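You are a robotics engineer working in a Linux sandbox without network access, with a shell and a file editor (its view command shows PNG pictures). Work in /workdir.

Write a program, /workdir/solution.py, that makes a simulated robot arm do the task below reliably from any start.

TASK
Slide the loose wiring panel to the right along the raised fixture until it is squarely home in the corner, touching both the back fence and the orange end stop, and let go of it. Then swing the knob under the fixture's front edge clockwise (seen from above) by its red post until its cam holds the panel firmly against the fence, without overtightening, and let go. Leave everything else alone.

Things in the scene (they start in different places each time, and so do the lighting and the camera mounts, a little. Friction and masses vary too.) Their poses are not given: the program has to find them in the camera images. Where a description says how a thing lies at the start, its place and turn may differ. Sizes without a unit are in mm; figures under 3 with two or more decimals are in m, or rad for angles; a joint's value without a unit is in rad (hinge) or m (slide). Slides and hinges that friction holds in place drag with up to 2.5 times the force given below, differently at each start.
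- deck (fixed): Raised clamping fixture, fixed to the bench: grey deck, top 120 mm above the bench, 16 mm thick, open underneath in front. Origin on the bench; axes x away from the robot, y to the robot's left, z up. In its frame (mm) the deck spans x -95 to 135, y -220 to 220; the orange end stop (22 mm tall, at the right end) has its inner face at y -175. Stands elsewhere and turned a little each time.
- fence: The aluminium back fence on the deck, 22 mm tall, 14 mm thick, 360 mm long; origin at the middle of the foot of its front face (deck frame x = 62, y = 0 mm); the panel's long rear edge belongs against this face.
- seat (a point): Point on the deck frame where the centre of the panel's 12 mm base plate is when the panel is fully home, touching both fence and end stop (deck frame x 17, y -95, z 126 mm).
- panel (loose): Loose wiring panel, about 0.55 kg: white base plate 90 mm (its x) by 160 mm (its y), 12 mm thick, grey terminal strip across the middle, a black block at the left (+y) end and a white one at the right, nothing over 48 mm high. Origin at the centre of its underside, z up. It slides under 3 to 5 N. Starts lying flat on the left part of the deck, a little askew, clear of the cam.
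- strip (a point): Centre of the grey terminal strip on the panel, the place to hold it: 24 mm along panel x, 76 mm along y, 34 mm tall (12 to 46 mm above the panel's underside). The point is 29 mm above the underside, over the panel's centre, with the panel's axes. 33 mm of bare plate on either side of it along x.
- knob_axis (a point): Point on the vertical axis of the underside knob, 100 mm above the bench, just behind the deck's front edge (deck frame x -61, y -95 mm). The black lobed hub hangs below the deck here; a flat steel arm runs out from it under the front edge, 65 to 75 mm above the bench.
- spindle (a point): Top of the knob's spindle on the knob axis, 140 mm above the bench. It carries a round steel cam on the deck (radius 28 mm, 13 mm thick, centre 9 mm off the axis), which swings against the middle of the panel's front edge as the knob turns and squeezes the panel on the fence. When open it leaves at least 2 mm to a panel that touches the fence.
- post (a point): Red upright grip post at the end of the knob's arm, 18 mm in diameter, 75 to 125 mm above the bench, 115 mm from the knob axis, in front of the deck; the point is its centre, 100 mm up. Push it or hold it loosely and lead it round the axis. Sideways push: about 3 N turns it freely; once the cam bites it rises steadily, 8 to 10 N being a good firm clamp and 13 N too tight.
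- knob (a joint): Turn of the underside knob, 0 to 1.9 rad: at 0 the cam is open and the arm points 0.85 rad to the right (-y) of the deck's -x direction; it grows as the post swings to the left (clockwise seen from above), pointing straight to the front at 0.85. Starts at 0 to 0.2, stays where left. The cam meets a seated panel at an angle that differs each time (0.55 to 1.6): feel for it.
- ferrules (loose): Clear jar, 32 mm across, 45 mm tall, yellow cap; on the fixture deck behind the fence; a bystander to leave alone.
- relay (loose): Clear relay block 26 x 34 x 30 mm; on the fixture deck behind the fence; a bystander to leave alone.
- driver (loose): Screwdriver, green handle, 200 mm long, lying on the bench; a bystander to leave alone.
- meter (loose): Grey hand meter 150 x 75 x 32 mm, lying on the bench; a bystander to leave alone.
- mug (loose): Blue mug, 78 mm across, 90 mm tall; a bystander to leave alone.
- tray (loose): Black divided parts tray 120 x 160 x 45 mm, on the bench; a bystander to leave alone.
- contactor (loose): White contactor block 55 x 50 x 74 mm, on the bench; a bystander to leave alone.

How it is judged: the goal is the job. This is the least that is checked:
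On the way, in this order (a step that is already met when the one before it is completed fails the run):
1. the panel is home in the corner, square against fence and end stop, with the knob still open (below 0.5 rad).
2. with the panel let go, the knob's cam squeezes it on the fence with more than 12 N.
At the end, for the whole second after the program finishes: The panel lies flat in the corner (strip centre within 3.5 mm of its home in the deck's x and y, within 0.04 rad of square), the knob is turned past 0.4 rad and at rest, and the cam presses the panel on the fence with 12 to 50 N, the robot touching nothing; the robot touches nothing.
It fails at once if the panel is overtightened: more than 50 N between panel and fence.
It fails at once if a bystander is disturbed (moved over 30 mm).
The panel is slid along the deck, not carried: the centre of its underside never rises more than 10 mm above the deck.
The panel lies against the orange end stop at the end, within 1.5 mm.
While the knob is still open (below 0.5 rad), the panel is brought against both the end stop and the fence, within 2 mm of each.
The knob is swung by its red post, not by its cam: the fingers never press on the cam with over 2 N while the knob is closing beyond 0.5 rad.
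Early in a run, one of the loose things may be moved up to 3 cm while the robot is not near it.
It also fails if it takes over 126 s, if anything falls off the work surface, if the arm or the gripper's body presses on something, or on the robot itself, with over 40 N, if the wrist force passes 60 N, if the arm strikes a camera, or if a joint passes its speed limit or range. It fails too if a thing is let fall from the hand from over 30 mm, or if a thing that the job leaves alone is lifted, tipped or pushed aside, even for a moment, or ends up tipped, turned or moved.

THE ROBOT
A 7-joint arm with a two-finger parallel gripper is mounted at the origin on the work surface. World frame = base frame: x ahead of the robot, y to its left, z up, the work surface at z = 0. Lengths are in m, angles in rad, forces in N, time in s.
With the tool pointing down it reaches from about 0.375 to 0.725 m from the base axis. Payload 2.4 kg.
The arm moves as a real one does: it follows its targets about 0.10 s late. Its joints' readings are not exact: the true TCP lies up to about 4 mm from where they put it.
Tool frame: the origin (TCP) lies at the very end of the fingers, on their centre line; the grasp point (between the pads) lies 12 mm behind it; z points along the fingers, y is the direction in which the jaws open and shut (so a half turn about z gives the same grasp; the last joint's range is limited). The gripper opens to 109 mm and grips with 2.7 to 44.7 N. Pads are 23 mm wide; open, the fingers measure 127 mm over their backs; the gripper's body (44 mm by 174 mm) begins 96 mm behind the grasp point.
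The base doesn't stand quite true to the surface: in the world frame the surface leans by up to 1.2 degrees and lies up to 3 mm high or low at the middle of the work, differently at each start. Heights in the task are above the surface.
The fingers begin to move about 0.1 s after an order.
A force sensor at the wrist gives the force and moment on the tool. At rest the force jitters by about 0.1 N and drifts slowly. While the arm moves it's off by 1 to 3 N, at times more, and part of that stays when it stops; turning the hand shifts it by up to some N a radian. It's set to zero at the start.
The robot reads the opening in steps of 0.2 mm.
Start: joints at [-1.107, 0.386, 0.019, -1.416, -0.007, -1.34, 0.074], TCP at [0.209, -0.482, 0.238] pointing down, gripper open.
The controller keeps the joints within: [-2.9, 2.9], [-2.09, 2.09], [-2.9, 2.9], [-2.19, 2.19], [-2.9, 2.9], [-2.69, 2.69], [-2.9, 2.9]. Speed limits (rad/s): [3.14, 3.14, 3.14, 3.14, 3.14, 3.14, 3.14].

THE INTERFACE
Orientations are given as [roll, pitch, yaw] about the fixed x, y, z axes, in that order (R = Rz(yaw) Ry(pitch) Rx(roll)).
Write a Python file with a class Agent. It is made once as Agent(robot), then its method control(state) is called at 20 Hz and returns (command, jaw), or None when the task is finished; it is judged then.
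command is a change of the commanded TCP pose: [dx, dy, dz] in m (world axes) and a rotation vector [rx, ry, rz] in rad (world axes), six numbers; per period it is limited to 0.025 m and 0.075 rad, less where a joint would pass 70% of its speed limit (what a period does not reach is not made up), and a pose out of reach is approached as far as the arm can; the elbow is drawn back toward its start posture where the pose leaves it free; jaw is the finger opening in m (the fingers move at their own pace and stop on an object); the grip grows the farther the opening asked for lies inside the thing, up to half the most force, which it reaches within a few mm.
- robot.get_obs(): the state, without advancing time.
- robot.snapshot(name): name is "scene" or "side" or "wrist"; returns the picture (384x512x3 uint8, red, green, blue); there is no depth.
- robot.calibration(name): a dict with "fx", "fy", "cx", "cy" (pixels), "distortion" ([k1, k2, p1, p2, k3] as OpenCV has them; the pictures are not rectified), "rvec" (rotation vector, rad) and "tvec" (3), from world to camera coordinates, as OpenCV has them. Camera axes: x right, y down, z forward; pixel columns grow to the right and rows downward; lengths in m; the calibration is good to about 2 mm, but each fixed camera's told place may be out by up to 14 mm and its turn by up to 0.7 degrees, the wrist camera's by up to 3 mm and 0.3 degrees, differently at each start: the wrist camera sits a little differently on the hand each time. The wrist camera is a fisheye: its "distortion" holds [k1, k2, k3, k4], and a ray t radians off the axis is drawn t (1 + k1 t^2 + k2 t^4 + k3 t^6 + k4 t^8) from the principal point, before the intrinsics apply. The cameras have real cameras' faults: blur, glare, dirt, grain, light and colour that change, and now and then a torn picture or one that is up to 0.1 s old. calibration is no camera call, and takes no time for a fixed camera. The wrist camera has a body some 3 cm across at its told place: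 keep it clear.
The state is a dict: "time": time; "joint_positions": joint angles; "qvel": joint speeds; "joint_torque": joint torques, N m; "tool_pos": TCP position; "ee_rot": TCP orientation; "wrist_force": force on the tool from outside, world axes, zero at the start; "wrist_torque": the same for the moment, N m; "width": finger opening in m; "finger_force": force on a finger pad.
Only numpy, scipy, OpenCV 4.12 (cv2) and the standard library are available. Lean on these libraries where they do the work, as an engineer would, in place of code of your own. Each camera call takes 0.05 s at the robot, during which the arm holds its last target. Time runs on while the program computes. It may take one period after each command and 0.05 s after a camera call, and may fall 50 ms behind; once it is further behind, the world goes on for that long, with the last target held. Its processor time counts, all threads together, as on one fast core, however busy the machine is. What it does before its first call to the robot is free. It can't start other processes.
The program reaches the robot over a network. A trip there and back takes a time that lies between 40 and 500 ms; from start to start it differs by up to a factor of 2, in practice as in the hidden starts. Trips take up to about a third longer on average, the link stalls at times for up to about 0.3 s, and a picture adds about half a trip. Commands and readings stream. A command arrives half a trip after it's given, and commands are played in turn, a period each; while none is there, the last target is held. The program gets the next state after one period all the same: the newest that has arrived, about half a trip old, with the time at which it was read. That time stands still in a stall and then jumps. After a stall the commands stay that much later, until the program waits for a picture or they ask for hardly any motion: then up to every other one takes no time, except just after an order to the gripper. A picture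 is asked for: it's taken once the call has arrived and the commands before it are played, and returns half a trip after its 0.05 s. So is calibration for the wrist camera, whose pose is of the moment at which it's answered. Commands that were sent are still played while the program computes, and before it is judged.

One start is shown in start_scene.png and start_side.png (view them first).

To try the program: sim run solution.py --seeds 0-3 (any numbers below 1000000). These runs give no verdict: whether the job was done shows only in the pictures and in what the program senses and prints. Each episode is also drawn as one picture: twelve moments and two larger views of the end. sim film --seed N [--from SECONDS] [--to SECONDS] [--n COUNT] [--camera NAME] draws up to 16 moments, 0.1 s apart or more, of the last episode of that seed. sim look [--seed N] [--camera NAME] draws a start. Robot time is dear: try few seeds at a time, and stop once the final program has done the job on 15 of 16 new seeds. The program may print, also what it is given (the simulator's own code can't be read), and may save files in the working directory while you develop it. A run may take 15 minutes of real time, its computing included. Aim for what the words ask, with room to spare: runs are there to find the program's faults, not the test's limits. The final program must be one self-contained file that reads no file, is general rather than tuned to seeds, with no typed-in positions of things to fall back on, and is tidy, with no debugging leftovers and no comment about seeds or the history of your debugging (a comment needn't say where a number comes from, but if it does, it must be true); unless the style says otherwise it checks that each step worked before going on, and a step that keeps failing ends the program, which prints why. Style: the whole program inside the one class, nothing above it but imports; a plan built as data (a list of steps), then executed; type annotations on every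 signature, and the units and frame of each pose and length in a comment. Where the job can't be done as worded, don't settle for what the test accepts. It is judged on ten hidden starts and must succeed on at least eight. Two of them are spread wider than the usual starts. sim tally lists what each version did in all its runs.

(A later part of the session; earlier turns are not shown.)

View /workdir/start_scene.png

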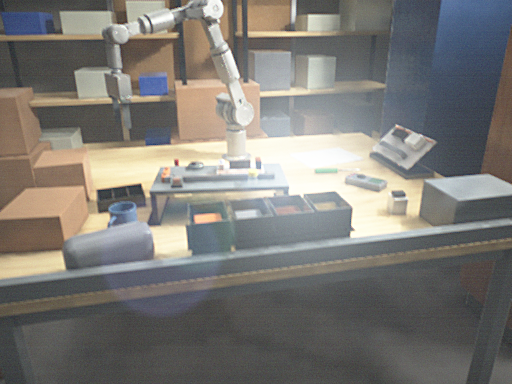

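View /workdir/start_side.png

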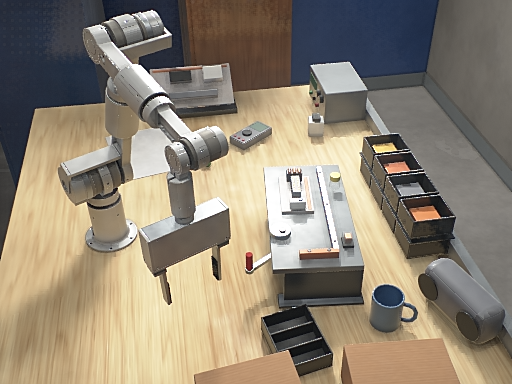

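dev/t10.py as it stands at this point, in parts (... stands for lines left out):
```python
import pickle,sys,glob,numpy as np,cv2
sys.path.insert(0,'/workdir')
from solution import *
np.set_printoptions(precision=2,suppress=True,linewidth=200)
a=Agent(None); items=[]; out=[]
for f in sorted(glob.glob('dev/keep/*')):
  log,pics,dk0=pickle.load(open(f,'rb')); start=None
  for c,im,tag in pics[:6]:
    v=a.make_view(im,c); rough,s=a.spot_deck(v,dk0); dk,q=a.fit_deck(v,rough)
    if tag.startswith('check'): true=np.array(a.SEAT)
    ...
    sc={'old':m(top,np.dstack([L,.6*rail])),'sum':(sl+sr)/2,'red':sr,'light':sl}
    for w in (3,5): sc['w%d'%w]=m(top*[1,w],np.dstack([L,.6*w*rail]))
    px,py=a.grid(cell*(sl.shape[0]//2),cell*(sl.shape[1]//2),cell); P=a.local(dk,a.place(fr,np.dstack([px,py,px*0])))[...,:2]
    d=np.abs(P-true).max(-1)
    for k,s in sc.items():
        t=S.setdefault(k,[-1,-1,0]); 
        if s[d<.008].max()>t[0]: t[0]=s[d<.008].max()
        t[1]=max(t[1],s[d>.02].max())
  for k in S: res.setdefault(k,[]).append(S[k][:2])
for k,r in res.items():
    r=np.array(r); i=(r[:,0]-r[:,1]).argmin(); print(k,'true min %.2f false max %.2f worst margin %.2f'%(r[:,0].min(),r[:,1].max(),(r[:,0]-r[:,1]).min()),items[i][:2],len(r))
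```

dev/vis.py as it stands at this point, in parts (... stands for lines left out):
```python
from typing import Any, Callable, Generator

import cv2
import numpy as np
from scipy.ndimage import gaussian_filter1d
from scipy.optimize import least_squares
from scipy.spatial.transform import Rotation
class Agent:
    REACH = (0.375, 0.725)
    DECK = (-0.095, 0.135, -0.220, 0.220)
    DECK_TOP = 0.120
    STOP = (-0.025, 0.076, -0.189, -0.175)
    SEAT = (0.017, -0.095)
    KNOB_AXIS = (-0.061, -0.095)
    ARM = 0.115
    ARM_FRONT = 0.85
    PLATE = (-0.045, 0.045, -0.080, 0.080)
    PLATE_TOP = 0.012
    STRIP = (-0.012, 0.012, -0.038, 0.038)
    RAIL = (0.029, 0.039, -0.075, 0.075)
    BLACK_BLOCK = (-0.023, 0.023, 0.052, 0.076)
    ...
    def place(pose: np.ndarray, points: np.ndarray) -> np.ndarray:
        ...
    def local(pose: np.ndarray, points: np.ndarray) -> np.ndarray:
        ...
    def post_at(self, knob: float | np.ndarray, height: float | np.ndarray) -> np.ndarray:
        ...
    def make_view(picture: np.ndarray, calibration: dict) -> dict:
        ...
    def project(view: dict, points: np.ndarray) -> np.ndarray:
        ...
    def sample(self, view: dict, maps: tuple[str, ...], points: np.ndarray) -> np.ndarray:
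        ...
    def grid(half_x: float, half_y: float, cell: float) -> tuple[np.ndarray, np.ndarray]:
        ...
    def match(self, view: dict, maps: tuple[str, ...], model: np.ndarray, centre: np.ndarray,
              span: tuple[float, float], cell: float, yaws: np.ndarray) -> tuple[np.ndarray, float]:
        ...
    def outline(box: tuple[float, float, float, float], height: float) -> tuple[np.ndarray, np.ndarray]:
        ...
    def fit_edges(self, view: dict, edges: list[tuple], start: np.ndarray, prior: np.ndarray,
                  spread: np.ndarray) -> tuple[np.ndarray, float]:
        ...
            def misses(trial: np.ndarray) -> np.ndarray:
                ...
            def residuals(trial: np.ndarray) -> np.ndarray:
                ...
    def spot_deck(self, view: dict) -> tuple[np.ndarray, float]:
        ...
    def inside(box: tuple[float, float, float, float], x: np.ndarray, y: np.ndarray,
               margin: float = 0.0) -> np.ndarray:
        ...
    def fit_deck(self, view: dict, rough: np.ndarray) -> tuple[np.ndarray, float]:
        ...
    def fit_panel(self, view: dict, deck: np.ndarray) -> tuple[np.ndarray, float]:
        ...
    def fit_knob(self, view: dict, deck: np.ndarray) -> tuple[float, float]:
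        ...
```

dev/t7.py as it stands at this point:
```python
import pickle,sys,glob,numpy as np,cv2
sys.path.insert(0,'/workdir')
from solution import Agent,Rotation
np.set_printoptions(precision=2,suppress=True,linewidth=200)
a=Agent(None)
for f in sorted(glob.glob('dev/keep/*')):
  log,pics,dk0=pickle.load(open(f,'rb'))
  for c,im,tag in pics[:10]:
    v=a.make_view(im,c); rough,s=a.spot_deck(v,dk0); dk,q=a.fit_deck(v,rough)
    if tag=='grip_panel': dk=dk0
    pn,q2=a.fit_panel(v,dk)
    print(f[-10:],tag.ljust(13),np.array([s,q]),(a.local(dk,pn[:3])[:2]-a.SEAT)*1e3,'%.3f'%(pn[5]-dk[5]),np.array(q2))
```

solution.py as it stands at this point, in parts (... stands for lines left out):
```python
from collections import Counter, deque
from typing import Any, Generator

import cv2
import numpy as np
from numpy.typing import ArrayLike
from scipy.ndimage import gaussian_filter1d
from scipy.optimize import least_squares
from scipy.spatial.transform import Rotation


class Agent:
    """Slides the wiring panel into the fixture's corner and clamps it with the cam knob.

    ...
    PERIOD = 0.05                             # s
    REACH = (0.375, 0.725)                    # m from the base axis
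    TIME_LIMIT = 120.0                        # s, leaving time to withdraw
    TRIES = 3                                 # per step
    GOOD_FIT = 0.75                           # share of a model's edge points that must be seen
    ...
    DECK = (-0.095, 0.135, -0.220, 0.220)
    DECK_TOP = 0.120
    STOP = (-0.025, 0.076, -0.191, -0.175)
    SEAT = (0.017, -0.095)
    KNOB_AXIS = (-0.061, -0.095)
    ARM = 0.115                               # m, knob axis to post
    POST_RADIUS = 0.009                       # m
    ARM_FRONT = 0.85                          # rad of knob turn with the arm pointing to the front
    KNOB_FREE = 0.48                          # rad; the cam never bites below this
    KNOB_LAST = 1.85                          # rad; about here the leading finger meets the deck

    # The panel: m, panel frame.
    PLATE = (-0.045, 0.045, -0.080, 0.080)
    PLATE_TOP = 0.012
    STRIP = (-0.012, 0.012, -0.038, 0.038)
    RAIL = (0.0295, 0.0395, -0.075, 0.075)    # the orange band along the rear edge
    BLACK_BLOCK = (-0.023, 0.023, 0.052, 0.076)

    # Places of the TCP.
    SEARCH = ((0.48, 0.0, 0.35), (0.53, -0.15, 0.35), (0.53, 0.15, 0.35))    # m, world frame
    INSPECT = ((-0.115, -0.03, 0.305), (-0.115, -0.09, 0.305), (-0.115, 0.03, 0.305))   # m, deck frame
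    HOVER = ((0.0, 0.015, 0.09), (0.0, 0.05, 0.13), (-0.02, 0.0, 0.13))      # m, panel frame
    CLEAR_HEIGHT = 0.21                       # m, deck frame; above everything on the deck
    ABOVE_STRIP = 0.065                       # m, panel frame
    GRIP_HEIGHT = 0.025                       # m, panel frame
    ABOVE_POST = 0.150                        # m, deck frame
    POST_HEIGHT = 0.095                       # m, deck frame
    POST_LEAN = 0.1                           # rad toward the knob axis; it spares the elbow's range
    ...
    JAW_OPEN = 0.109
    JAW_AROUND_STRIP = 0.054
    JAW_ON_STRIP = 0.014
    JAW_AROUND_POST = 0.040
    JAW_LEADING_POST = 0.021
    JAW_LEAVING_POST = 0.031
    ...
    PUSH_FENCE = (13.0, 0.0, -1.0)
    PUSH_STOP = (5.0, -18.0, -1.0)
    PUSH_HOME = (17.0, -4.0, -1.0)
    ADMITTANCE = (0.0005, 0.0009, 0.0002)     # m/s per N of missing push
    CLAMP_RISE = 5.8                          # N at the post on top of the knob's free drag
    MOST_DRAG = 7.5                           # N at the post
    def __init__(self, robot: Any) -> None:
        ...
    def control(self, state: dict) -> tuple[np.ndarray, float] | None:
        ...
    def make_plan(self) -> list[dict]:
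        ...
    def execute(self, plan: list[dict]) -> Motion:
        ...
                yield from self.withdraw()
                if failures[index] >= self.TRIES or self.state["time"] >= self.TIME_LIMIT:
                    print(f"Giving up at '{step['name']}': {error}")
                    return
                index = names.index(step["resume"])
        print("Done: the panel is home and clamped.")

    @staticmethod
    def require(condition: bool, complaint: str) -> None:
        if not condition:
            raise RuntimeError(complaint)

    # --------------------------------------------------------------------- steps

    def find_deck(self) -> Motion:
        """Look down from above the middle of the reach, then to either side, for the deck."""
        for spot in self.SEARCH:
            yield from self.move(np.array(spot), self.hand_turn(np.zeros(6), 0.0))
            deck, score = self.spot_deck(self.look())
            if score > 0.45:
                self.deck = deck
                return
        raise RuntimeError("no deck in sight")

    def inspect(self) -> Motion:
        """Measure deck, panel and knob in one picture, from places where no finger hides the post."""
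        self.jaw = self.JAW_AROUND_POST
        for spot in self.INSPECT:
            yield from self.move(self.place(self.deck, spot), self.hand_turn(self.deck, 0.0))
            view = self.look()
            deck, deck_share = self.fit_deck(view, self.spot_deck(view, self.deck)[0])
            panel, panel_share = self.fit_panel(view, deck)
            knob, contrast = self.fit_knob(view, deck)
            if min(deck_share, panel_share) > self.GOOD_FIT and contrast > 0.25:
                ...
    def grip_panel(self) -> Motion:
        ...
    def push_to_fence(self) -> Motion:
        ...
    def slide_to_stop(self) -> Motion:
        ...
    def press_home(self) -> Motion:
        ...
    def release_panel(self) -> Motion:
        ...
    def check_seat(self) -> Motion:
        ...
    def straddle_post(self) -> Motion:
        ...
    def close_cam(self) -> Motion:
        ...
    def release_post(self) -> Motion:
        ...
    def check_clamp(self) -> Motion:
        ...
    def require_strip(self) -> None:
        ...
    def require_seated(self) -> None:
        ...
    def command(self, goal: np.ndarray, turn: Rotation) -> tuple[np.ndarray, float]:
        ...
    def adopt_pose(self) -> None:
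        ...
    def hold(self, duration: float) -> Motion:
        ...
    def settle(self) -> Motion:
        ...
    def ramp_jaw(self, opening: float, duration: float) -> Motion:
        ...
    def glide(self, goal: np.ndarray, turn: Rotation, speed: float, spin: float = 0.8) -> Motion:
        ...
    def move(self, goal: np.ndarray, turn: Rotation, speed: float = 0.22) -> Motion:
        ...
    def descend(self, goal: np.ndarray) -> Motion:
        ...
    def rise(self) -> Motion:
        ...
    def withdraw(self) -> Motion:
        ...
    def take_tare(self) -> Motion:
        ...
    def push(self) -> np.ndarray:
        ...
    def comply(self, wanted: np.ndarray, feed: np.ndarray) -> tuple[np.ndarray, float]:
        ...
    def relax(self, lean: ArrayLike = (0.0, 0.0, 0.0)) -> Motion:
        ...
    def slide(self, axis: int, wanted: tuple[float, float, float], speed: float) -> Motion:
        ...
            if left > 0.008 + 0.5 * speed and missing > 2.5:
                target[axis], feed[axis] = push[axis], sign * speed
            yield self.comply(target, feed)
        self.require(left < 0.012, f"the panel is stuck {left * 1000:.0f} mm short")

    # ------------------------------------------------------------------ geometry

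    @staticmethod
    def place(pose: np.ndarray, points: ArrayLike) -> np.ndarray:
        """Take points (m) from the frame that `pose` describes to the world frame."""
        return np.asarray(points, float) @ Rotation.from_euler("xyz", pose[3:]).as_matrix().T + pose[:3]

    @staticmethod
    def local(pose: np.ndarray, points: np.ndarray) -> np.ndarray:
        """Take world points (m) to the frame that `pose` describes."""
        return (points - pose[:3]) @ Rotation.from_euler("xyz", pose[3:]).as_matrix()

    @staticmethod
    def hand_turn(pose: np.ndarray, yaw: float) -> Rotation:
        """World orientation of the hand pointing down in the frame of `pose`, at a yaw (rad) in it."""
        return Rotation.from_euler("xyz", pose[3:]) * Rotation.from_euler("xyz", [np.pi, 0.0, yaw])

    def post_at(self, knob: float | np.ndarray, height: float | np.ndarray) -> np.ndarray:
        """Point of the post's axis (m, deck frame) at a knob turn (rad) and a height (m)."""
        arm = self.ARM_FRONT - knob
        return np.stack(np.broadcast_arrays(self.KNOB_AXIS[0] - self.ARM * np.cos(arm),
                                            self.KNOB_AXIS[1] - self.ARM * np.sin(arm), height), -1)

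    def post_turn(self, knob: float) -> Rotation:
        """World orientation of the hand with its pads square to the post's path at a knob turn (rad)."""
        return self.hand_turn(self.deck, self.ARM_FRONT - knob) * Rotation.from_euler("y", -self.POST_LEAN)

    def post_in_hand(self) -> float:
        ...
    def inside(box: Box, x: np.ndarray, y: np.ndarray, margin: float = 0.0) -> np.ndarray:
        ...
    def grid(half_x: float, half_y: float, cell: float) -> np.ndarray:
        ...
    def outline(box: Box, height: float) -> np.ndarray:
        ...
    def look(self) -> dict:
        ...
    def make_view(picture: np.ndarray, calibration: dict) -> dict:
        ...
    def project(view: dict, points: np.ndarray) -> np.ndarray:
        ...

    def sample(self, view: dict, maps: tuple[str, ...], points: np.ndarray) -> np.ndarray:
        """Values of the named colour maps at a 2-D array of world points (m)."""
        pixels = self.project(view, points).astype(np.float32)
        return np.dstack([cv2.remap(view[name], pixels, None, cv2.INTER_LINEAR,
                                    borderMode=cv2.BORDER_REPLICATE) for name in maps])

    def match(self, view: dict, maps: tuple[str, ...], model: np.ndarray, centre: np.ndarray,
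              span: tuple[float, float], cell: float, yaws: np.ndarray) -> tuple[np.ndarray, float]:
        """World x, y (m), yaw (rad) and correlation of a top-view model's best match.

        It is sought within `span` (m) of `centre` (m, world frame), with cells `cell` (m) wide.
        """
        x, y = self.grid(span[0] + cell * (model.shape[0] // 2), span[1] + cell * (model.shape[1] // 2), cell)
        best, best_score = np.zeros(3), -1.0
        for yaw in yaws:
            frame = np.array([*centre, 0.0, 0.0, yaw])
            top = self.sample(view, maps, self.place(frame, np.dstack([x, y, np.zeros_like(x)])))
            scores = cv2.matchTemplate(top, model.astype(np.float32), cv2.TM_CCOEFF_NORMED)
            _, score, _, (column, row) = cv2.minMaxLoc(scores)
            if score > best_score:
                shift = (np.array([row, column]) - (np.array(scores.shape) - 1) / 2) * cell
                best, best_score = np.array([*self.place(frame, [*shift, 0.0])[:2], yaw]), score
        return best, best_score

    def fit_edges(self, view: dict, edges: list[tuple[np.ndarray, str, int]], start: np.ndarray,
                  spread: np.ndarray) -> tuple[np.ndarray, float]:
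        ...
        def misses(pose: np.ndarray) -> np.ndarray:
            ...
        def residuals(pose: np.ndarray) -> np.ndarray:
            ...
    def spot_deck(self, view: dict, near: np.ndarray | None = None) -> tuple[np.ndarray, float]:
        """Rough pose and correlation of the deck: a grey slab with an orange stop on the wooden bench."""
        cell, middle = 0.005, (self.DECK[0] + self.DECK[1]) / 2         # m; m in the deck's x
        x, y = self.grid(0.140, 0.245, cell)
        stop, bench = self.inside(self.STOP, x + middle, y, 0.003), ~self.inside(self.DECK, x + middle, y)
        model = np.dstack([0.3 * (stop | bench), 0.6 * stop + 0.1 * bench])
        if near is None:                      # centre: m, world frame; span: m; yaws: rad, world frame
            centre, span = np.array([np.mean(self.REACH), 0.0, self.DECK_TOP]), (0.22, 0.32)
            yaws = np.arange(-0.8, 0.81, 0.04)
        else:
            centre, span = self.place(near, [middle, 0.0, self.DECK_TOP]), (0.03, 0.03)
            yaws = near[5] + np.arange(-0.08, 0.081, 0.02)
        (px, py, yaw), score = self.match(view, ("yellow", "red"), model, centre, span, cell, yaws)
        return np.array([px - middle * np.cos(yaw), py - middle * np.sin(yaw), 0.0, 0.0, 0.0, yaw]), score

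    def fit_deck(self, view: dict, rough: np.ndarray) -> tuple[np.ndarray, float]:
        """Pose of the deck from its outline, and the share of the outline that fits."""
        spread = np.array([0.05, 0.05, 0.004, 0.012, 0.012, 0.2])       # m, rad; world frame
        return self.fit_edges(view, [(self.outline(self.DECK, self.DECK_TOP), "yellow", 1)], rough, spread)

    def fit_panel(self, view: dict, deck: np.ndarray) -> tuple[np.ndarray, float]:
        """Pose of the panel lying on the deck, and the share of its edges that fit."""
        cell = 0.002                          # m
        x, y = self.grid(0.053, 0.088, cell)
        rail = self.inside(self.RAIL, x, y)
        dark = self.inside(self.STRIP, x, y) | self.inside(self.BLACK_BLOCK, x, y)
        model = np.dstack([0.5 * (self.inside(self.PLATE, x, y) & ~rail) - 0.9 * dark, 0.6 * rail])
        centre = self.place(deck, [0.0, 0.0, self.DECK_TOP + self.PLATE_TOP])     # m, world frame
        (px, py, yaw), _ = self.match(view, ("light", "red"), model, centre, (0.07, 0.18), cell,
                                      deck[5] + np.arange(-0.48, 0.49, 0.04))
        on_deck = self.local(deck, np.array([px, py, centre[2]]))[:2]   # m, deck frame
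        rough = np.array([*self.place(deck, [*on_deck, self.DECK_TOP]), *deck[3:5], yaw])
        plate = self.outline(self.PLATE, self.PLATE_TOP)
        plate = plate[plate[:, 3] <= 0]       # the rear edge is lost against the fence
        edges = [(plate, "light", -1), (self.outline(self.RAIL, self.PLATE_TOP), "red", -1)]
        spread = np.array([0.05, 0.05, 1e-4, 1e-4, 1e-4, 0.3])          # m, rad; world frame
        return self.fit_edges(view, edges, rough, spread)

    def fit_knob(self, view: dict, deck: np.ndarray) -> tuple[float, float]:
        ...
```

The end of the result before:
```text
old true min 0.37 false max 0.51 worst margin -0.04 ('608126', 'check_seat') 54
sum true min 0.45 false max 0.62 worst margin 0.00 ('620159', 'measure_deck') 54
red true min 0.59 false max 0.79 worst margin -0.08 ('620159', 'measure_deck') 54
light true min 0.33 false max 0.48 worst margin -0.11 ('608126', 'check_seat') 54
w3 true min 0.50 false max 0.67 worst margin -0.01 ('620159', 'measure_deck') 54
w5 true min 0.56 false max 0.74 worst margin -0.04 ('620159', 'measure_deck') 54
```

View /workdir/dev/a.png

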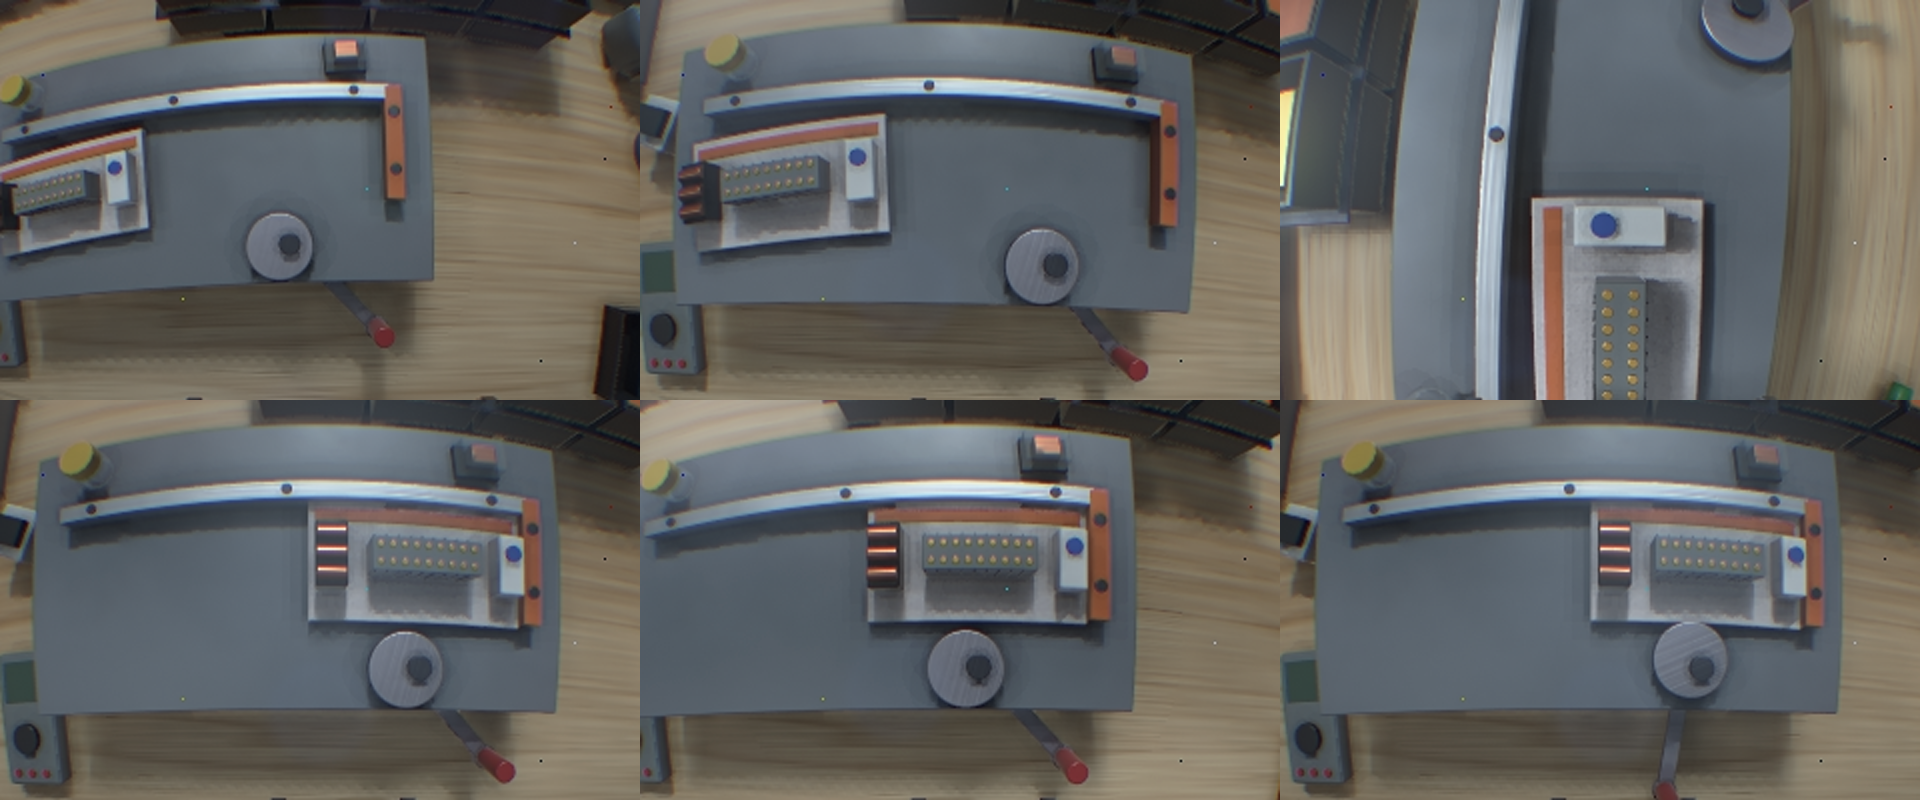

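```bash
cd /workdir; python3 - <<'E'
s=open('dev/t10.py').read()
a=s.index("    sl=m(top"); b=s.index("    px,py=")
s=s[:a]+'''    def slopes(t): return np.dstack([gaussian_filter(t,(1,1,0),order=o) for o in ((1,0,0),(0,1,0))])
    G=slopes(top); M=slopes(np.dstack([a.inside(a.PLATE,x,y),rail]).astype('f4'))
    sc={}
    for k in (20,40):
      for wy in (1,2):
        w=np.array([1,1,wy,wy*2]); sc['e%d_%d'%(k,wy)]=m(np.tanh(k*G),M*w)
        sc['c%d_%d'%(k,wy)]=cv2.matchTemplate(np.tanh(k*G).astype('f4'),(M*w).astype('f4'),cv2.TM_CCORR)/np.abs(M*w).sum()
    sl=sc['e20_1']
'''+s[b:]
s=s.replace("np.set_print","from scipy.ndimage import gaussian_filter\nnp.set_print")
open('dev/t11.py','w').write(s)
E
python3 dev/t11.py
```

```text
e20_1 true min 0.23 false max 0.42 worst margin -0.08 ('580072', 'check_seat') 54
c20_1 true min 0.45 false max 0.65 worst margin 0.07 ('608126', 'check_seat') 54
e20_2 true min 0.21 false max 0.34 worst margin -0.06 ('586046', 'check_seat') 54
c20_2 true min 0.43 false max 0.58 worst margin 0.07 ('584079', 'grip_panel') 54
e40_1 true min 0.20 false max 0.37 worst margin -0.09 ('608126', 'check_clamp') 54
c40_1 true min 0.47 false max 0.68 worst margin 0.05 ('515035', 'check_clamp') 54
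e40_2 true min 0.18 false max 0.32 worst margin -0.08 ('632031', 'check_seat') 54
c40_2 true min 0.46 false max 0.62 worst margin 0.08 ('584079', 'grip_panel') 54
```

```bash
cd /workdir; python3 - <<'E'
s=open('dev/t11.py').read()
a=s.index("    sc={}"); b=s.index("    px,py=")
s=s[:a]+'''    sl=m(top[...,0],L); sr=m(top[...,1],rail); sc={'old':m(top,np.dstack([L,.6*rail])),'sum':(sl+sr)/2}
    for k,w in ((20,(1,1,2,4)),(10,(1,2,2,4)),(20,(1,2,3,6)),(10,(1,2,4,8))):
        w=np.array(w); sc['c%d_%s'%(k,w)]=c=cv2.matchTemplate(np.tanh(k*G).astype('f4'),(M*w).astype('f4'),cv2.TM_CCORR)/np.abs(M*w).sum()
        sc['both%d_%s'%(k,w)]=(c+sc['sum'])/2
'''+s[b:]
s=s.replace("[-1,-1,0]","[-1,-1,-1]").replace("t[1]=max(t[1],s[d>.02].max())","t[1]=max(t[1],s[d>.012].max()); t[2]=max(t[2],s[(np.abs(P-true)[...,0]>.012)|(d>.08)].max())").replace("S[k][:2]","S[k]").replace("items[i][:2],len(r))","'median %.2f'%np.median(r[:,0]-r[:,1]),'far: max %.2f margin %.2f'%(r[:,2].max(),(r[:,0]-r[:,2]).min()))")
open('dev/t12.py','w').write(s)
E
python3 dev/t12.py
```

```text
old true min 0.37 false max 0.55 worst margin -0.04 median 0.08 far: max 0.40 margin -0.04
sum true min 0.45 false max 0.64 worst margin -0.02 median 0.06 far: max 0.42 margin 0.04
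c20_[1 1 2 4] true min 0.43 false max 0.58 worst margin 0.07 median 0.18 far: max 0.40 margin 0.15
both20_[1 1 2 4] true min 0.43 false max 0.58 worst margin 0.06 median 0.13 far: max 0.36 margin 0.18
c10_[1 2 2 4] true min 0.39 false max 0.54 worst margin 0.03 median 0.12 far: max 0.36 margin 0.20
both10_[1 2 2 4] true min 0.42 false max 0.58 worst margin 0.06 median 0.10 far: max 0.35 margin 0.16
c20_[1 2 3 6] true min 0.49 false max 0.58 worst margin 0.07 median 0.16 far: max 0.40 margin 0.22
both20_[1 2 3 6] true min 0.46 false max 0.59 worst margin 0.06 median 0.13 far: max 0.36 margin 0.17
c10_[1 2 4 8] true min 0.38 false max 0.48 worst margin 0.03 median 0.15 far: max 0.35 margin 0.18
both10_[1 2 4 8] true min 0.41 false max 0.53 worst margin 0.06 median 0.12 far: max 0.33 margin 0.17
```

```bash
cd /workdir; cat > dev/ed8.py <<'E'
s=open('solution.py').read()
def rep(a,b,n=1):
    global s
    assert s.count(a)==n,a
    s=s.replace(a,b)
rep("Any, Generator","Any, Callable, Generator")
rep("import gaussian_filter1d","import gaussian_filter, gaussian_filter1d")
rep("    BLACK_BLOCK = (-0.023, 0.023, 0.052, 0.076)\n","")
a=s.index("    def match("); b=s.index("            _, score, _, (column")
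s=s[:a]+'''    def match(self, view: dict, maps: tuple[str, ...], compare: Callable[[np.ndarray], np.ndarray],
              centre: np.ndarray, extent: tuple[float, float], cell: float,
              yaws: np.ndarray) -> tuple[np.ndarray, float]:
        """World x, y (m), yaw (rad) and score of the best match in top views turned by each of `yaws`.

        A top view reaches `extent` (m) to either side of `centre` (m, world frame) in cells `cell` (m)
        wide; `compare` makes a map of scores of it.
        """
        x, y = self.grid(*extent, cell)
        best, best_score = np.zeros(3), -1.0
        for yaw in yaws:
            frame = np.array([*centre, 0.0, 0.0, yaw])
            scores = compare(self.sample(view, maps, self.place(frame, np.dstack([x, y, np.zeros_like(x)]))))
'''+s[b:]
a=s.index("        model = np.dstack([0.3 * (stop"); b=s.index("        return np.array([px - middle")
s=s[:a]+'''        model = np.dstack([0.3 * (stop | bench), 0.6 * stop + 0.1 * bench]).astype(np.float32)

        def compare(top: np.ndarray) -> np.ndarray:
            return cv2.matchTemplate(top, model, cv2.TM_CCOEFF_NORMED)

        if near is None:                      # centre: m, world frame; extent: m; yaws: rad, world frame
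            centre, extent = np.array([np.mean(self.REACH), 0.0, self.DECK_TOP]), (0.36, 0.565)
            yaws = np.arange(-0.8, 0.81, 0.04)
        else:
            centre, extent = self.place(near, [middle, 0.0, self.DECK_TOP]), (0.17, 0.275)
            yaws = near[5] + np.arange(-0.08, 0.081, 0.02)
        (px, py, yaw), score = self.match(view, ("yellow", "red"), compare, centre, extent, cell, yaws)
'''+s[b:]
a=s.index("    def fit_panel("); b=s.index("        rough = np.array([*self.place(deck, [*on_deck")
s=s[:a]+'''    @staticmethod
    def slopes(maps: np.ndarray) -> np.ndarray:
        """Slopes of each of a top view's maps along x, then of each along y."""
        return np.dstack([gaussian_filter(maps, (1, 1, 0), order) for order in ((1, 0, 0), (0, 1, 0))])

    def fit_panel(self, view: dict, deck: np.ndarray) -> tuple[np.ndarray, float]:
        """Pose of the panel lying on the deck, and the share of its edges that fit (0 if not found)."""
        cell = 0.002                          # m
        x, y = self.grid(0.053, 0.088, cell)
        shapes = np.dstack([self.inside(self.PLATE, x, y), self.inside(self.RAIL, x, y)]).astype(float)
        model = self.slopes(shapes) * [1, 2, 3, 6]    # the rail and the short edges count for more
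        model = (model / np.abs(model).sum()).astype(np.float32)

        def compare(top: np.ndarray) -> np.ndarray:
            return cv2.matchTemplate(np.tanh(20 * self.slopes(top)), model, cv2.TM_CCORR)

        centre = self.place(deck, [0.0, 0.0, self.DECK_TOP + self.PLATE_TOP])     # m, world frame
        (px, py, yaw), score = self.match(view, ("light", "red"), compare, centre, (0.122, 0.268), cell,
                                          deck[5] + np.arange(-0.48, 0.49, 0.04))
        on_deck = self.local(deck, np.array([px, py, centre[2]]))[:2]   # m, deck frame
'''+s[b:]
rep('''*deck[3:5], yaw])
''','''*deck[3:5], yaw])
        if score < 0.35 or on_deck[0] > self.SEAT[0] + 0.012 or on_deck[1] < self.SEAT[1] - 0.012:
            return rough, 0.0                 # too faint, or inside the fence or the stop
''')
open('solution.py','w').write(s)
E
cp solution.py dev/v_prev.py; python3 dev/ed8.py; cat > dev/t13.py <<'E'
import pickle,sys,glob,numpy as np,cv2,time
sys.path.insert(0,'/workdir')
from solution import *
a=Agent(None); rng=np.random.default_rng(0); R={}
def glare(im):
    y,x=np.mgrid[:384,:512]; return im+110*np.exp(-((x-rng.uniform(150,370))**2+(y-rng.uniform(50,160))**2)/2/60**2)[...,None]
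deg={'none':lambda im:im,'dark':lambda im:im*.5+rng.normal(0,2.5,im.shape),'bright':lambda im:im*150/im[:280].mean(),'blur':lambda im:cv2.GaussianBlur(im,(0,0),1.3),'glare':glare,'cast':lambda im:im*rng.uniform(.8,1.2,3)}
for f in sorted(glob.glob('dev/keep/*')):
  log,pics,dk0=pickle.load(open(f,'rb')); dk1=a.spot_deck(a.make_view(pics[0][1],pics[0][0]))[0]
  for c,im,tag in pics[:6]:
    for k,d in deg.items():
        v=a.make_view(np.clip(d(im.astype(float)),0,255).astype('u1'),c)
        if tag=='find_deck':
            r,s=a.spot_deck(v); R.setdefault(k+' spot',[]).append((s,np.abs(r-dk1).max())); continue
        if tag!='grip_panel': dk,q=a.fit_deck(v,a.spot_deck(v,dk1)[0]); 
        else: dk,q=keep,1
        pn,q2=a.fit_panel(v,dk); p=a.local(dk,pn[:3])[:2]
        if k=='none':
            true=np.array(a.SEAT) if tag.startswith('check') else p; keep=dk
        R.setdefault(k,[]).append((min(q,q2),np.abs(p-true).max()))
for k,r in R.items():
    r=np.array(r); ok=r[:,0]>(.45 if 'spot' in k else .75); print(k.ljust(12),'accepted %d/%d, min q %.2f, worst accepted error %.4f'%(ok.sum(),len(r),r[:,0].min(),r[ok,1].max()))
E
python3 dev/t13.py; awk 'length>112' solution.py
```

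```text
none spot    accepted 10/10, min q 0.56, worst accepted error 0.0000
dark spot    accepted 10/10, min q 0.55, worst accepted error 0.0400
bright spot  accepted 10/10, min q 0.57, worst accepted error 0.0000
blur spot    accepted 10/10, min q 0.61, worst accepted error 0.0400
glare spot   accepted 10/10, min q 0.53, worst accepted error 0.0400
cast spot    accepted 10/10, min q 0.56, worst accepted error 0.0000
none         accepted 44/44, min q 0.90, worst accepted error 0.0018
dark         accepted 44/44, min q 0.91, worst accepted error 0.0020
bright       accepted 44/44, min q 0.88, worst accepted error 0.0018
blur         accepted 44/44, min q 0.89, worst accepted error 0.0025
glare        accepted 44/44, min q 0.91, worst accepted error 0.0018
cast         accepted 44/44, min q 0.89, worst accepted error 0.0018
```

```bash
cd /workdir; sim run solution.py --seeds 3000-3007 | grep -v -e "printed:" 
```

```text
seed 3000: ran (75.78 s, 1.41 s of it while the program computed)
  peaks (forces smoothed over 0.04 s; joint_speed as a share of its limit): {'wrist_N': 18.52, 'joint_speed': 0.45}
    The panel is seen [ 1.2 -1.2] mm and -0.002 rad from its seat.
    The cam is closed at 1.28 rad with 6.4 N over a drag of 3.7 N.
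    The panel is seen [ 1.2 -0.8] mm and -0.001 rad from its seat.
    Done: the panel is home and clamped.
seed 3001: ran (72.73 s, 1.39 s of it while the program computed)
  peaks (forces smoothed over 0.04 s; joint_speed as a share of its limit): {'wrist_N': 18.97, 'joint_speed': 0.44}
    The panel is seen [ 0.9 -0.7] mm and 0.002 rad from its seat.
    The cam is closed at 1.13 rad with 6.2 N over a drag of 2.6 N.
    The panel is seen [ 0.9 -0.7] mm and 0.002 rad from its seat.
    Done: the panel is home and clamped.
seed 3002: ran (81.63 s, 1.38 s of it while the program computed)
  peaks (forces smoothed over 0.04 s; joint_speed as a share of its limit): {'wrist_N': 19.15, 'joint_speed': 0.49}
    The panel is seen [ 0.1 -0.7] mm and 0.002 rad from its seat.
    The cam is closed at 1.50 rad with 6.4 N over a drag of 4.6 N.
    The panel is seen [-0.  0.] mm and 0.001 rad from its seat.
    Done: the panel is home and clamped.
seed 3003: ran (81.23 s, 1.43 s of it while the program computed)
  peaks (forces smoothed over 0.04 s; joint_speed as a share of its limit): {'wrist_N': 18.65, 'joint_speed': 0.45}
    The panel is seen [ 1.5 -0.3] mm and -0.000 rad from its seat.
    The cam is closed at 1.53 rad with 6.1 N over a drag of 4.5 N.
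    The panel is seen [ 1.7 -0.2] mm and -0.001 rad from its seat.
    Done: the panel is home and clamped.
seed 3004: ran (78.59 s, 1.38 s of it while the program computed)
  peaks (forces smoothed over 0.04 s; joint_speed as a share of its limit): {'wrist_N': 18.65, 'joint_speed': 0.42}
    The panel is seen [0.6 0.1] mm and 0.000 rad from its seat.
    The cam is closed at 1.55 rad with 6.2 N over a drag of 4.7 N.
    The panel is seen [ 0.6 -0.1] mm and 0.000 rad from its seat.
    Done: the panel is home and clamped.
seed 3005: ran (74.65 s, 1.48 s of it while the program computed)
  peaks (forces smoothed over 0.04 s; joint_speed as a share of its limit): {'wrist_N': 20.02, 'joint_speed': 0.47}
    The panel is seen [ 1.4 -1.2] mm and -0.005 rad from its seat.
    The cam is closed at 1.07 rad with 6.8 N over a drag of 5.3 N.
    The panel is seen [ 1.4 -1. ] mm and -0.003 rad from its seat.
    Done: the panel is home and clamped.
seed 3006: ran (78.3 s, 1.43 s of it while the program computed)
  peaks (forces smoothed over 0.04 s; joint_speed as a share of its limit): {'wrist_N': 22.38, 'joint_speed': 0.46}
    The panel is seen [ 1.5 -0.2] mm and -0.003 rad from its seat.
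    The cam is closed at 1.35 rad with 6.0 N over a drag of 4.7 N.
    The panel is seen [1.7 0. ] mm and -0.004 rad from its seat.
    Done: the panel is home and clamped.
seed 3007: ran (81.09 s, 2.03 s of it while the program computed)
  peaks (forces smoothed over 0.04 s; joint_speed as a share of its limit): {'wrist_N': 18.29, 'joint_speed': 0.46}
    The panel is seen [0.8 0.2] mm and -0.001 rad from its seat.
    The cam is closed at 1.21 rad with 6.2 N over a drag of 3.8 N.
    The panel is seen [1.1 1.7] mm and -0.001 rad from its seat.
    Done: the panel is home and clamped.
seed 3000 drawn, picture: /workdir/pics/film_47_3000.png
seed 3001 drawn, picture: /workdir/pics/film_47_3001.png
seed 3002 drawn, picture: /workdir/pics/film_47_3002.png
seed 3003 drawn, picture: /workdir/pics/film_47_3003.png
seed 3004 drawn, picture: /workdir/pics/film_47_3004.png
seed 3005 drawn, picture: /workdir/pics/film_47_3005.png
seed 3006 drawn, picture: /workdir/pics/film_47_3006.png
seed 3007 drawn, picture: /workdir/pics/film_47_3007.png
8 run
```

```bash
cd /workdir; sim run solution.py --seeds 3008-3015 | grep -v -e "printed:" -e drawn; sim tally; python3 - <<'E'
import cv2,glob,numpy as np
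t=[]
for s in range(3000,3016):
    im=cv2.imread(glob.glob('pics/film_*_%d.png'%s)[0]); o=cv2.resize(im[745:945,170:410],None,fx=2,fy=2,interpolation=cv2.INTER_CUBIC); cv2.putText(o,str(s),(5,20),0,.7,(0,255,0),2); t.append(o)
cv2.imwrite('dev/a.png',np.vstack([np.hstack(t[i:i+4]) for i in range(0,16,4)]))
E
```

View /workdir/dev/a.png

View /workdir/pics/film_47_3007.png

```text
seed 3008: ran (70.01 s, 1.39 s of it while the program computed)
  peaks (forces smoothed over 0.04 s; joint_speed as a share of its limit): {'wrist_N': 20.0, 'joint_speed': 0.48}
    The panel is seen [0.9 1.3] mm and -0.001 rad from its seat.
    The cam is closed at 0.77 rad with 6.5 N over a drag of 2.7 N.
    The panel is seen [1.  1.2] mm and -0.002 rad from its seat.
    Done: the panel is home and clamped.
seed 3009: ran (75.57 s, 1.4 s of it while the program computed)
  peaks (forces smoothed over 0.04 s; joint_speed as a share of its limit): {'wrist_N': 18.87, 'joint_speed': 0.43}
    The panel is seen [0.9 0.7] mm and -0.003 rad from its seat.
    The cam is closed at 1.07 rad with 6.3 N over a drag of 3.6 N.
    The panel is seen [0.8 0.4] mm and -0.002 rad from its seat.
    Done: the panel is home and clamped.
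seed 3010: ran (72.68 s, 1.38 s of it while the program computed)
  peaks (forces smoothed over 0.04 s; joint_speed as a share of its limit): {'wrist_N': 17.56, 'joint_speed': 0.43}
    The panel is seen [0.4 1.3] mm and 0.001 rad from its seat.
    The cam is closed at 1.30 rad with 6.3 N over a drag of 3.8 N.
    The panel is seen [0.6 1.3] mm and -0.001 rad from its seat.
    Done: the panel is home and clamped.
seed 3011: ran (73.61 s, 1.43 s of it while the program computed)
  peaks (forces smoothed over 0.04 s; joint_speed as a share of its limit): {'wrist_N': 19.74, 'joint_speed': 0.43}
    The panel is seen [-0.2 -0.2] mm and -0.002 rad from its seat.
    The cam is closed at 1.27 rad with 5.7 N over a drag of 6.4 N.
    The panel is seen [-0.1 -0.2] mm and -0.000 rad from its seat.
    Done: the panel is home and clamped.
seed 3012: ran (76.86 s, 1.35 s of it while the program computed)
  peaks (forces smoothed over 0.04 s; joint_speed as a share of its limit): {'wrist_N': 17.42, 'joint_speed': 0.44}
    The panel is seen [0.2 1.1] mm and -0.000 rad from its seat.
    The cam is closed at 1.42 rad with 6.3 N over a drag of 4.5 N.
    The panel is seen [0.2 0.8] mm and -0.001 rad from its seat.
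    Done: the panel is home and clamped.
seed 3013: ran (79.3 s, 1.39 s of it while the program computed)
  peaks (forces smoothed over 0.04 s; joint_speed as a share of its limit): {'wrist_N': 21.02, 'joint_speed': 0.43}
    The panel is seen [2.1 0.3] mm and -0.000 rad from its seat.
    The cam is closed at 1.60 rad with 6.4 N over a drag of 4.8 N.
    The panel is seen [2.1 0.1] mm and -0.001 rad from its seat.
    Done: the panel is home and clamped.
seed 3014: ran (71.86 s, 1.48 s of it while the program computed)
  peaks (forces smoothed over 0.04 s; joint_speed as a share of its limit): {'wrist_N': 18.14, 'joint_speed': 0.47}
    The panel is seen [0.6 0.5] mm and 0.001 rad from its seat.
    The cam is closed at 1.00 rad with 6.2 N over a drag of 3.3 N.
    The panel is seen [1.2 0.7] mm and -0.000 rad from its seat.
    Done: the panel is home and clamped.
seed 3015: ran (74.15 s, 1.45 s of it while the program computed)
  peaks (forces smoothed over 0.04 s; joint_speed as a share of its limit): {'wrist_N': 17.96, 'joint_speed': 0.46}
    The panel is seen [ 0.3 -0.8] mm and -0.002 rad from its seat.
    The cam is closed at 1.30 rad with 5.8 N over a drag of 2.9 N.
    The panel is seen [ 0.3 -0.8] mm and -0.003 rad from its seat.
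    Done: the panel is home and clamped.
8 run
version 1, dev/p0.py: 1 runs, on seeds 1; peak wrist force 0 N, highest fall 0 mm, largest shift of a thing to be left alone 0 mm
version 2, dev/p1.py: 3 runs, on seeds 0-2; peak wrist force 3 N, highest fall 0 mm, largest shift of a thing to be left alone 0 mm
version 3, dev/exp.py: 1 runs, on seeds 0; peak wrist force 34 N, highest fall 0 mm, largest shift of a thing to be left alone 0 mm
version 4, dev/run.py: 1 runs, on seeds 0; peak wrist force 17 N, highest fall 0 mm, largest shift of a thing to be left alone 0 mm
version 5, dev/run.py: 4 runs, on seeds 1-4; peak wrist force 19 N, highest fall 0 mm, largest shift of a thing to be left alone 0 mm
version 6, dev/run.py: 4 runs, on seeds 5-8; peak wrist force 21 N, highest fall 0 mm, largest shift of a thing to be left alone 0 mm
version 7, dev/run.py: 4 runs, on seeds 7-10; peak wrist force 21 N, highest fall 0 mm, largest shift of a thing to be left alone 0 mm
version 8, dev/run.py: 3 runs, on seeds 10-12; peak wrist force 19 N, highest fall 0 mm, largest shift of a thing to be left alone 0 mm
version 9, dev/run.py: 1 runs, on seeds 9; peak wrist force 20 N, highest fall 0 mm, largest shift of a thing to be left alone 0 mm
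version 10, solution.py: 16 runs, on seeds 2000-2015; peak wrist force 22 N, highest fall 0 mm, largest shift of a thing to be left alone 0 mm
version 11, dev/run.py: 1 runs, on seeds 2014; peak wrist force 18 N, highest fall 0 mm, largest shift of a thing to be left alone 0 mm
version 12, solution.py as it stands: 16 runs, on seeds 3000-3015; peak wrist force 22 N, highest fall 0 mm, largest shift of a thing to be left alone 0 mm
```

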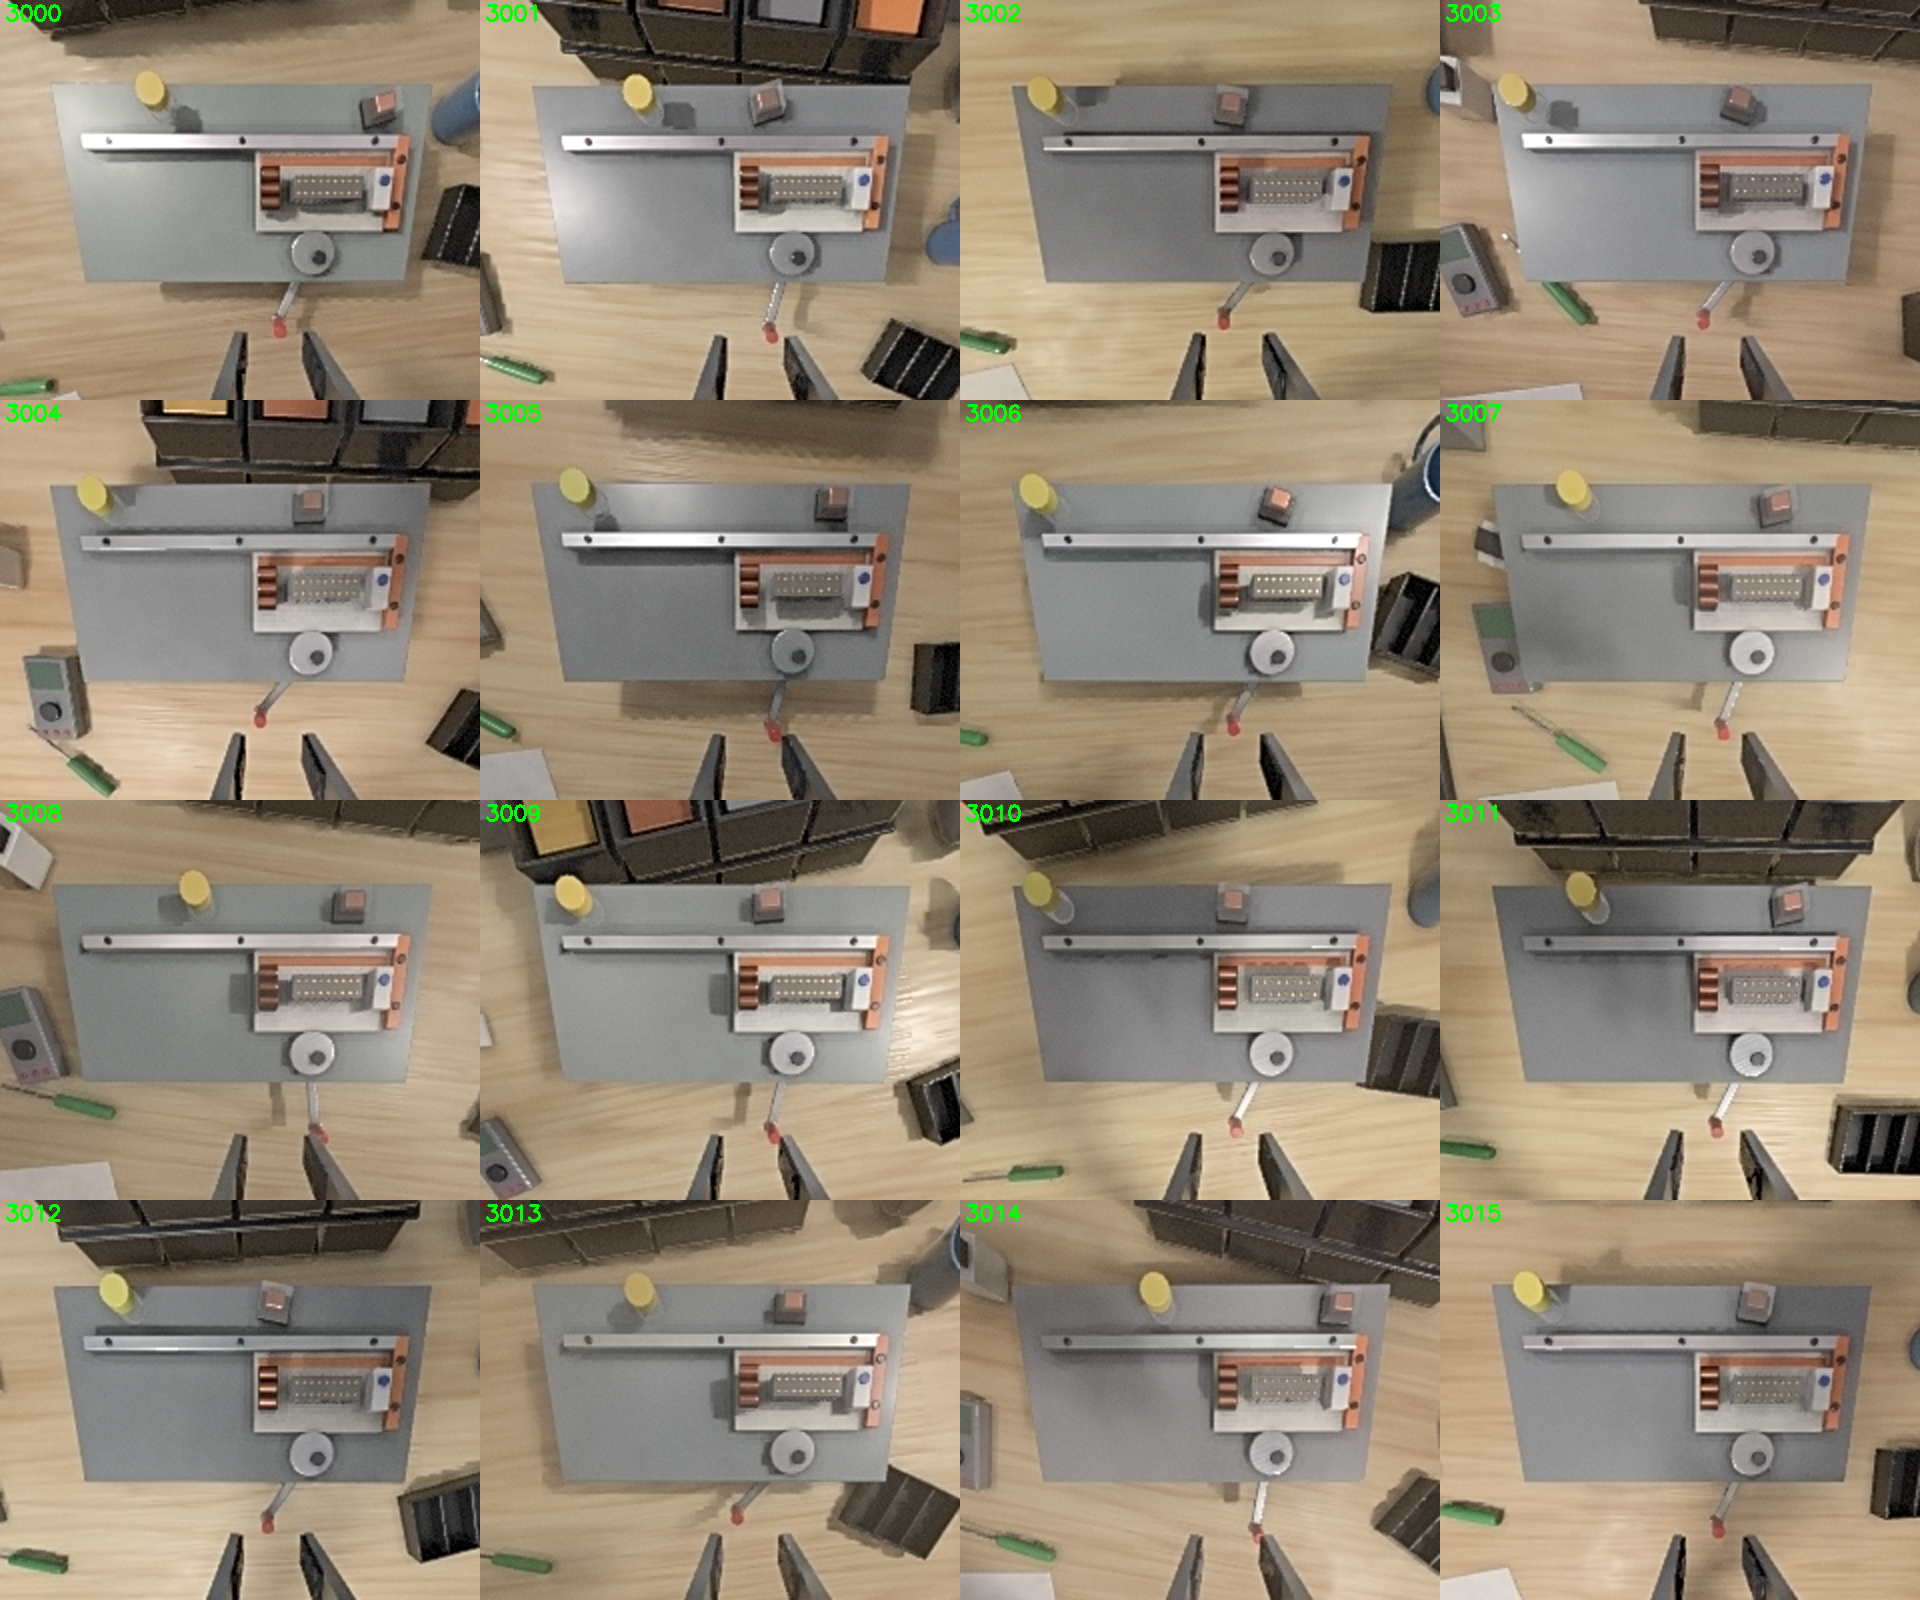

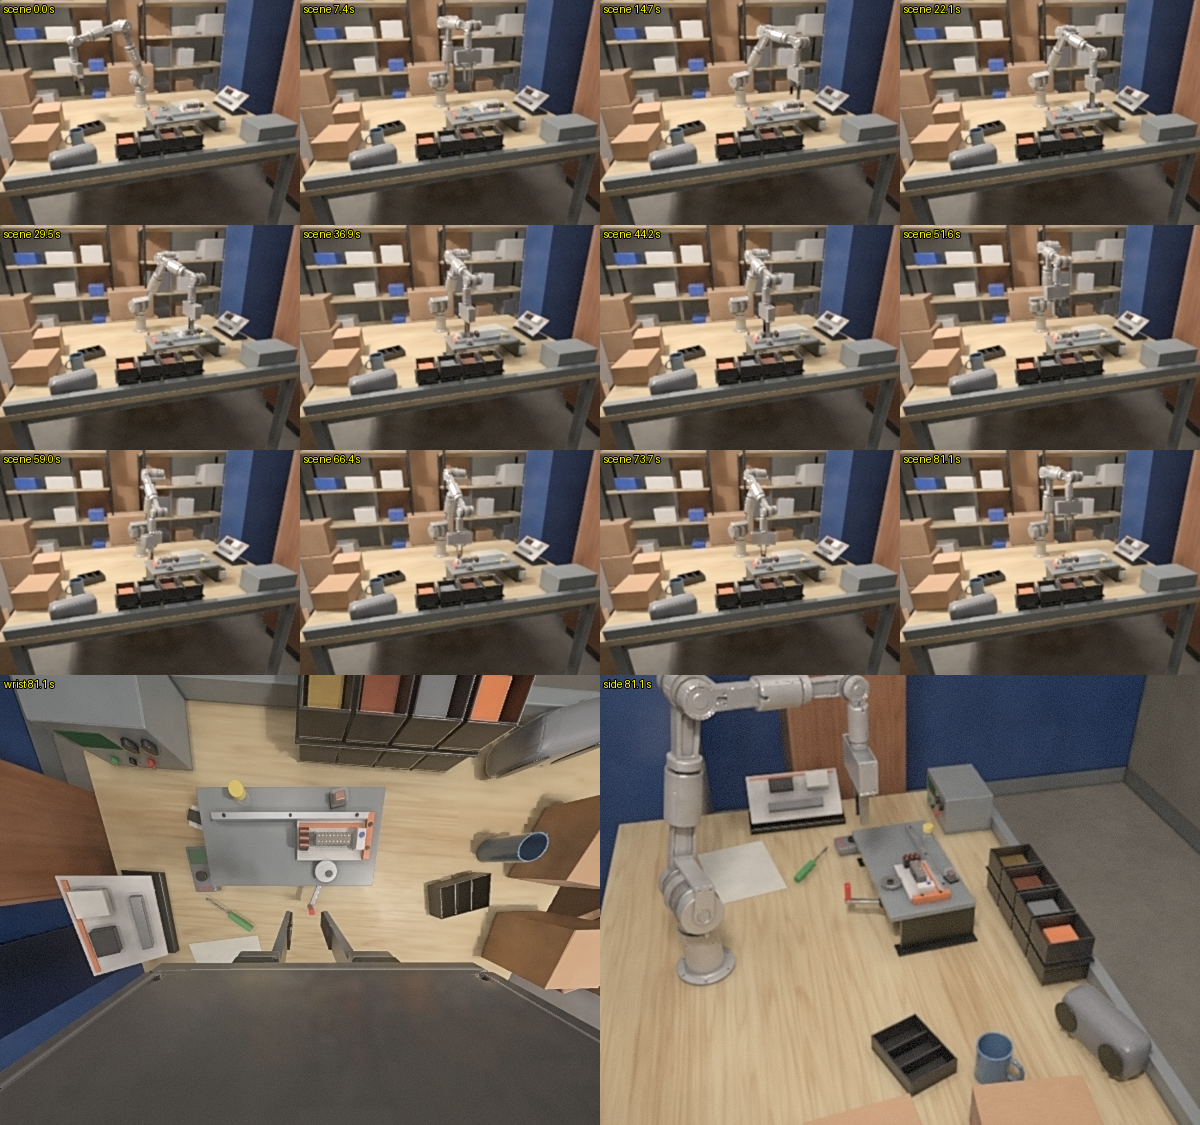

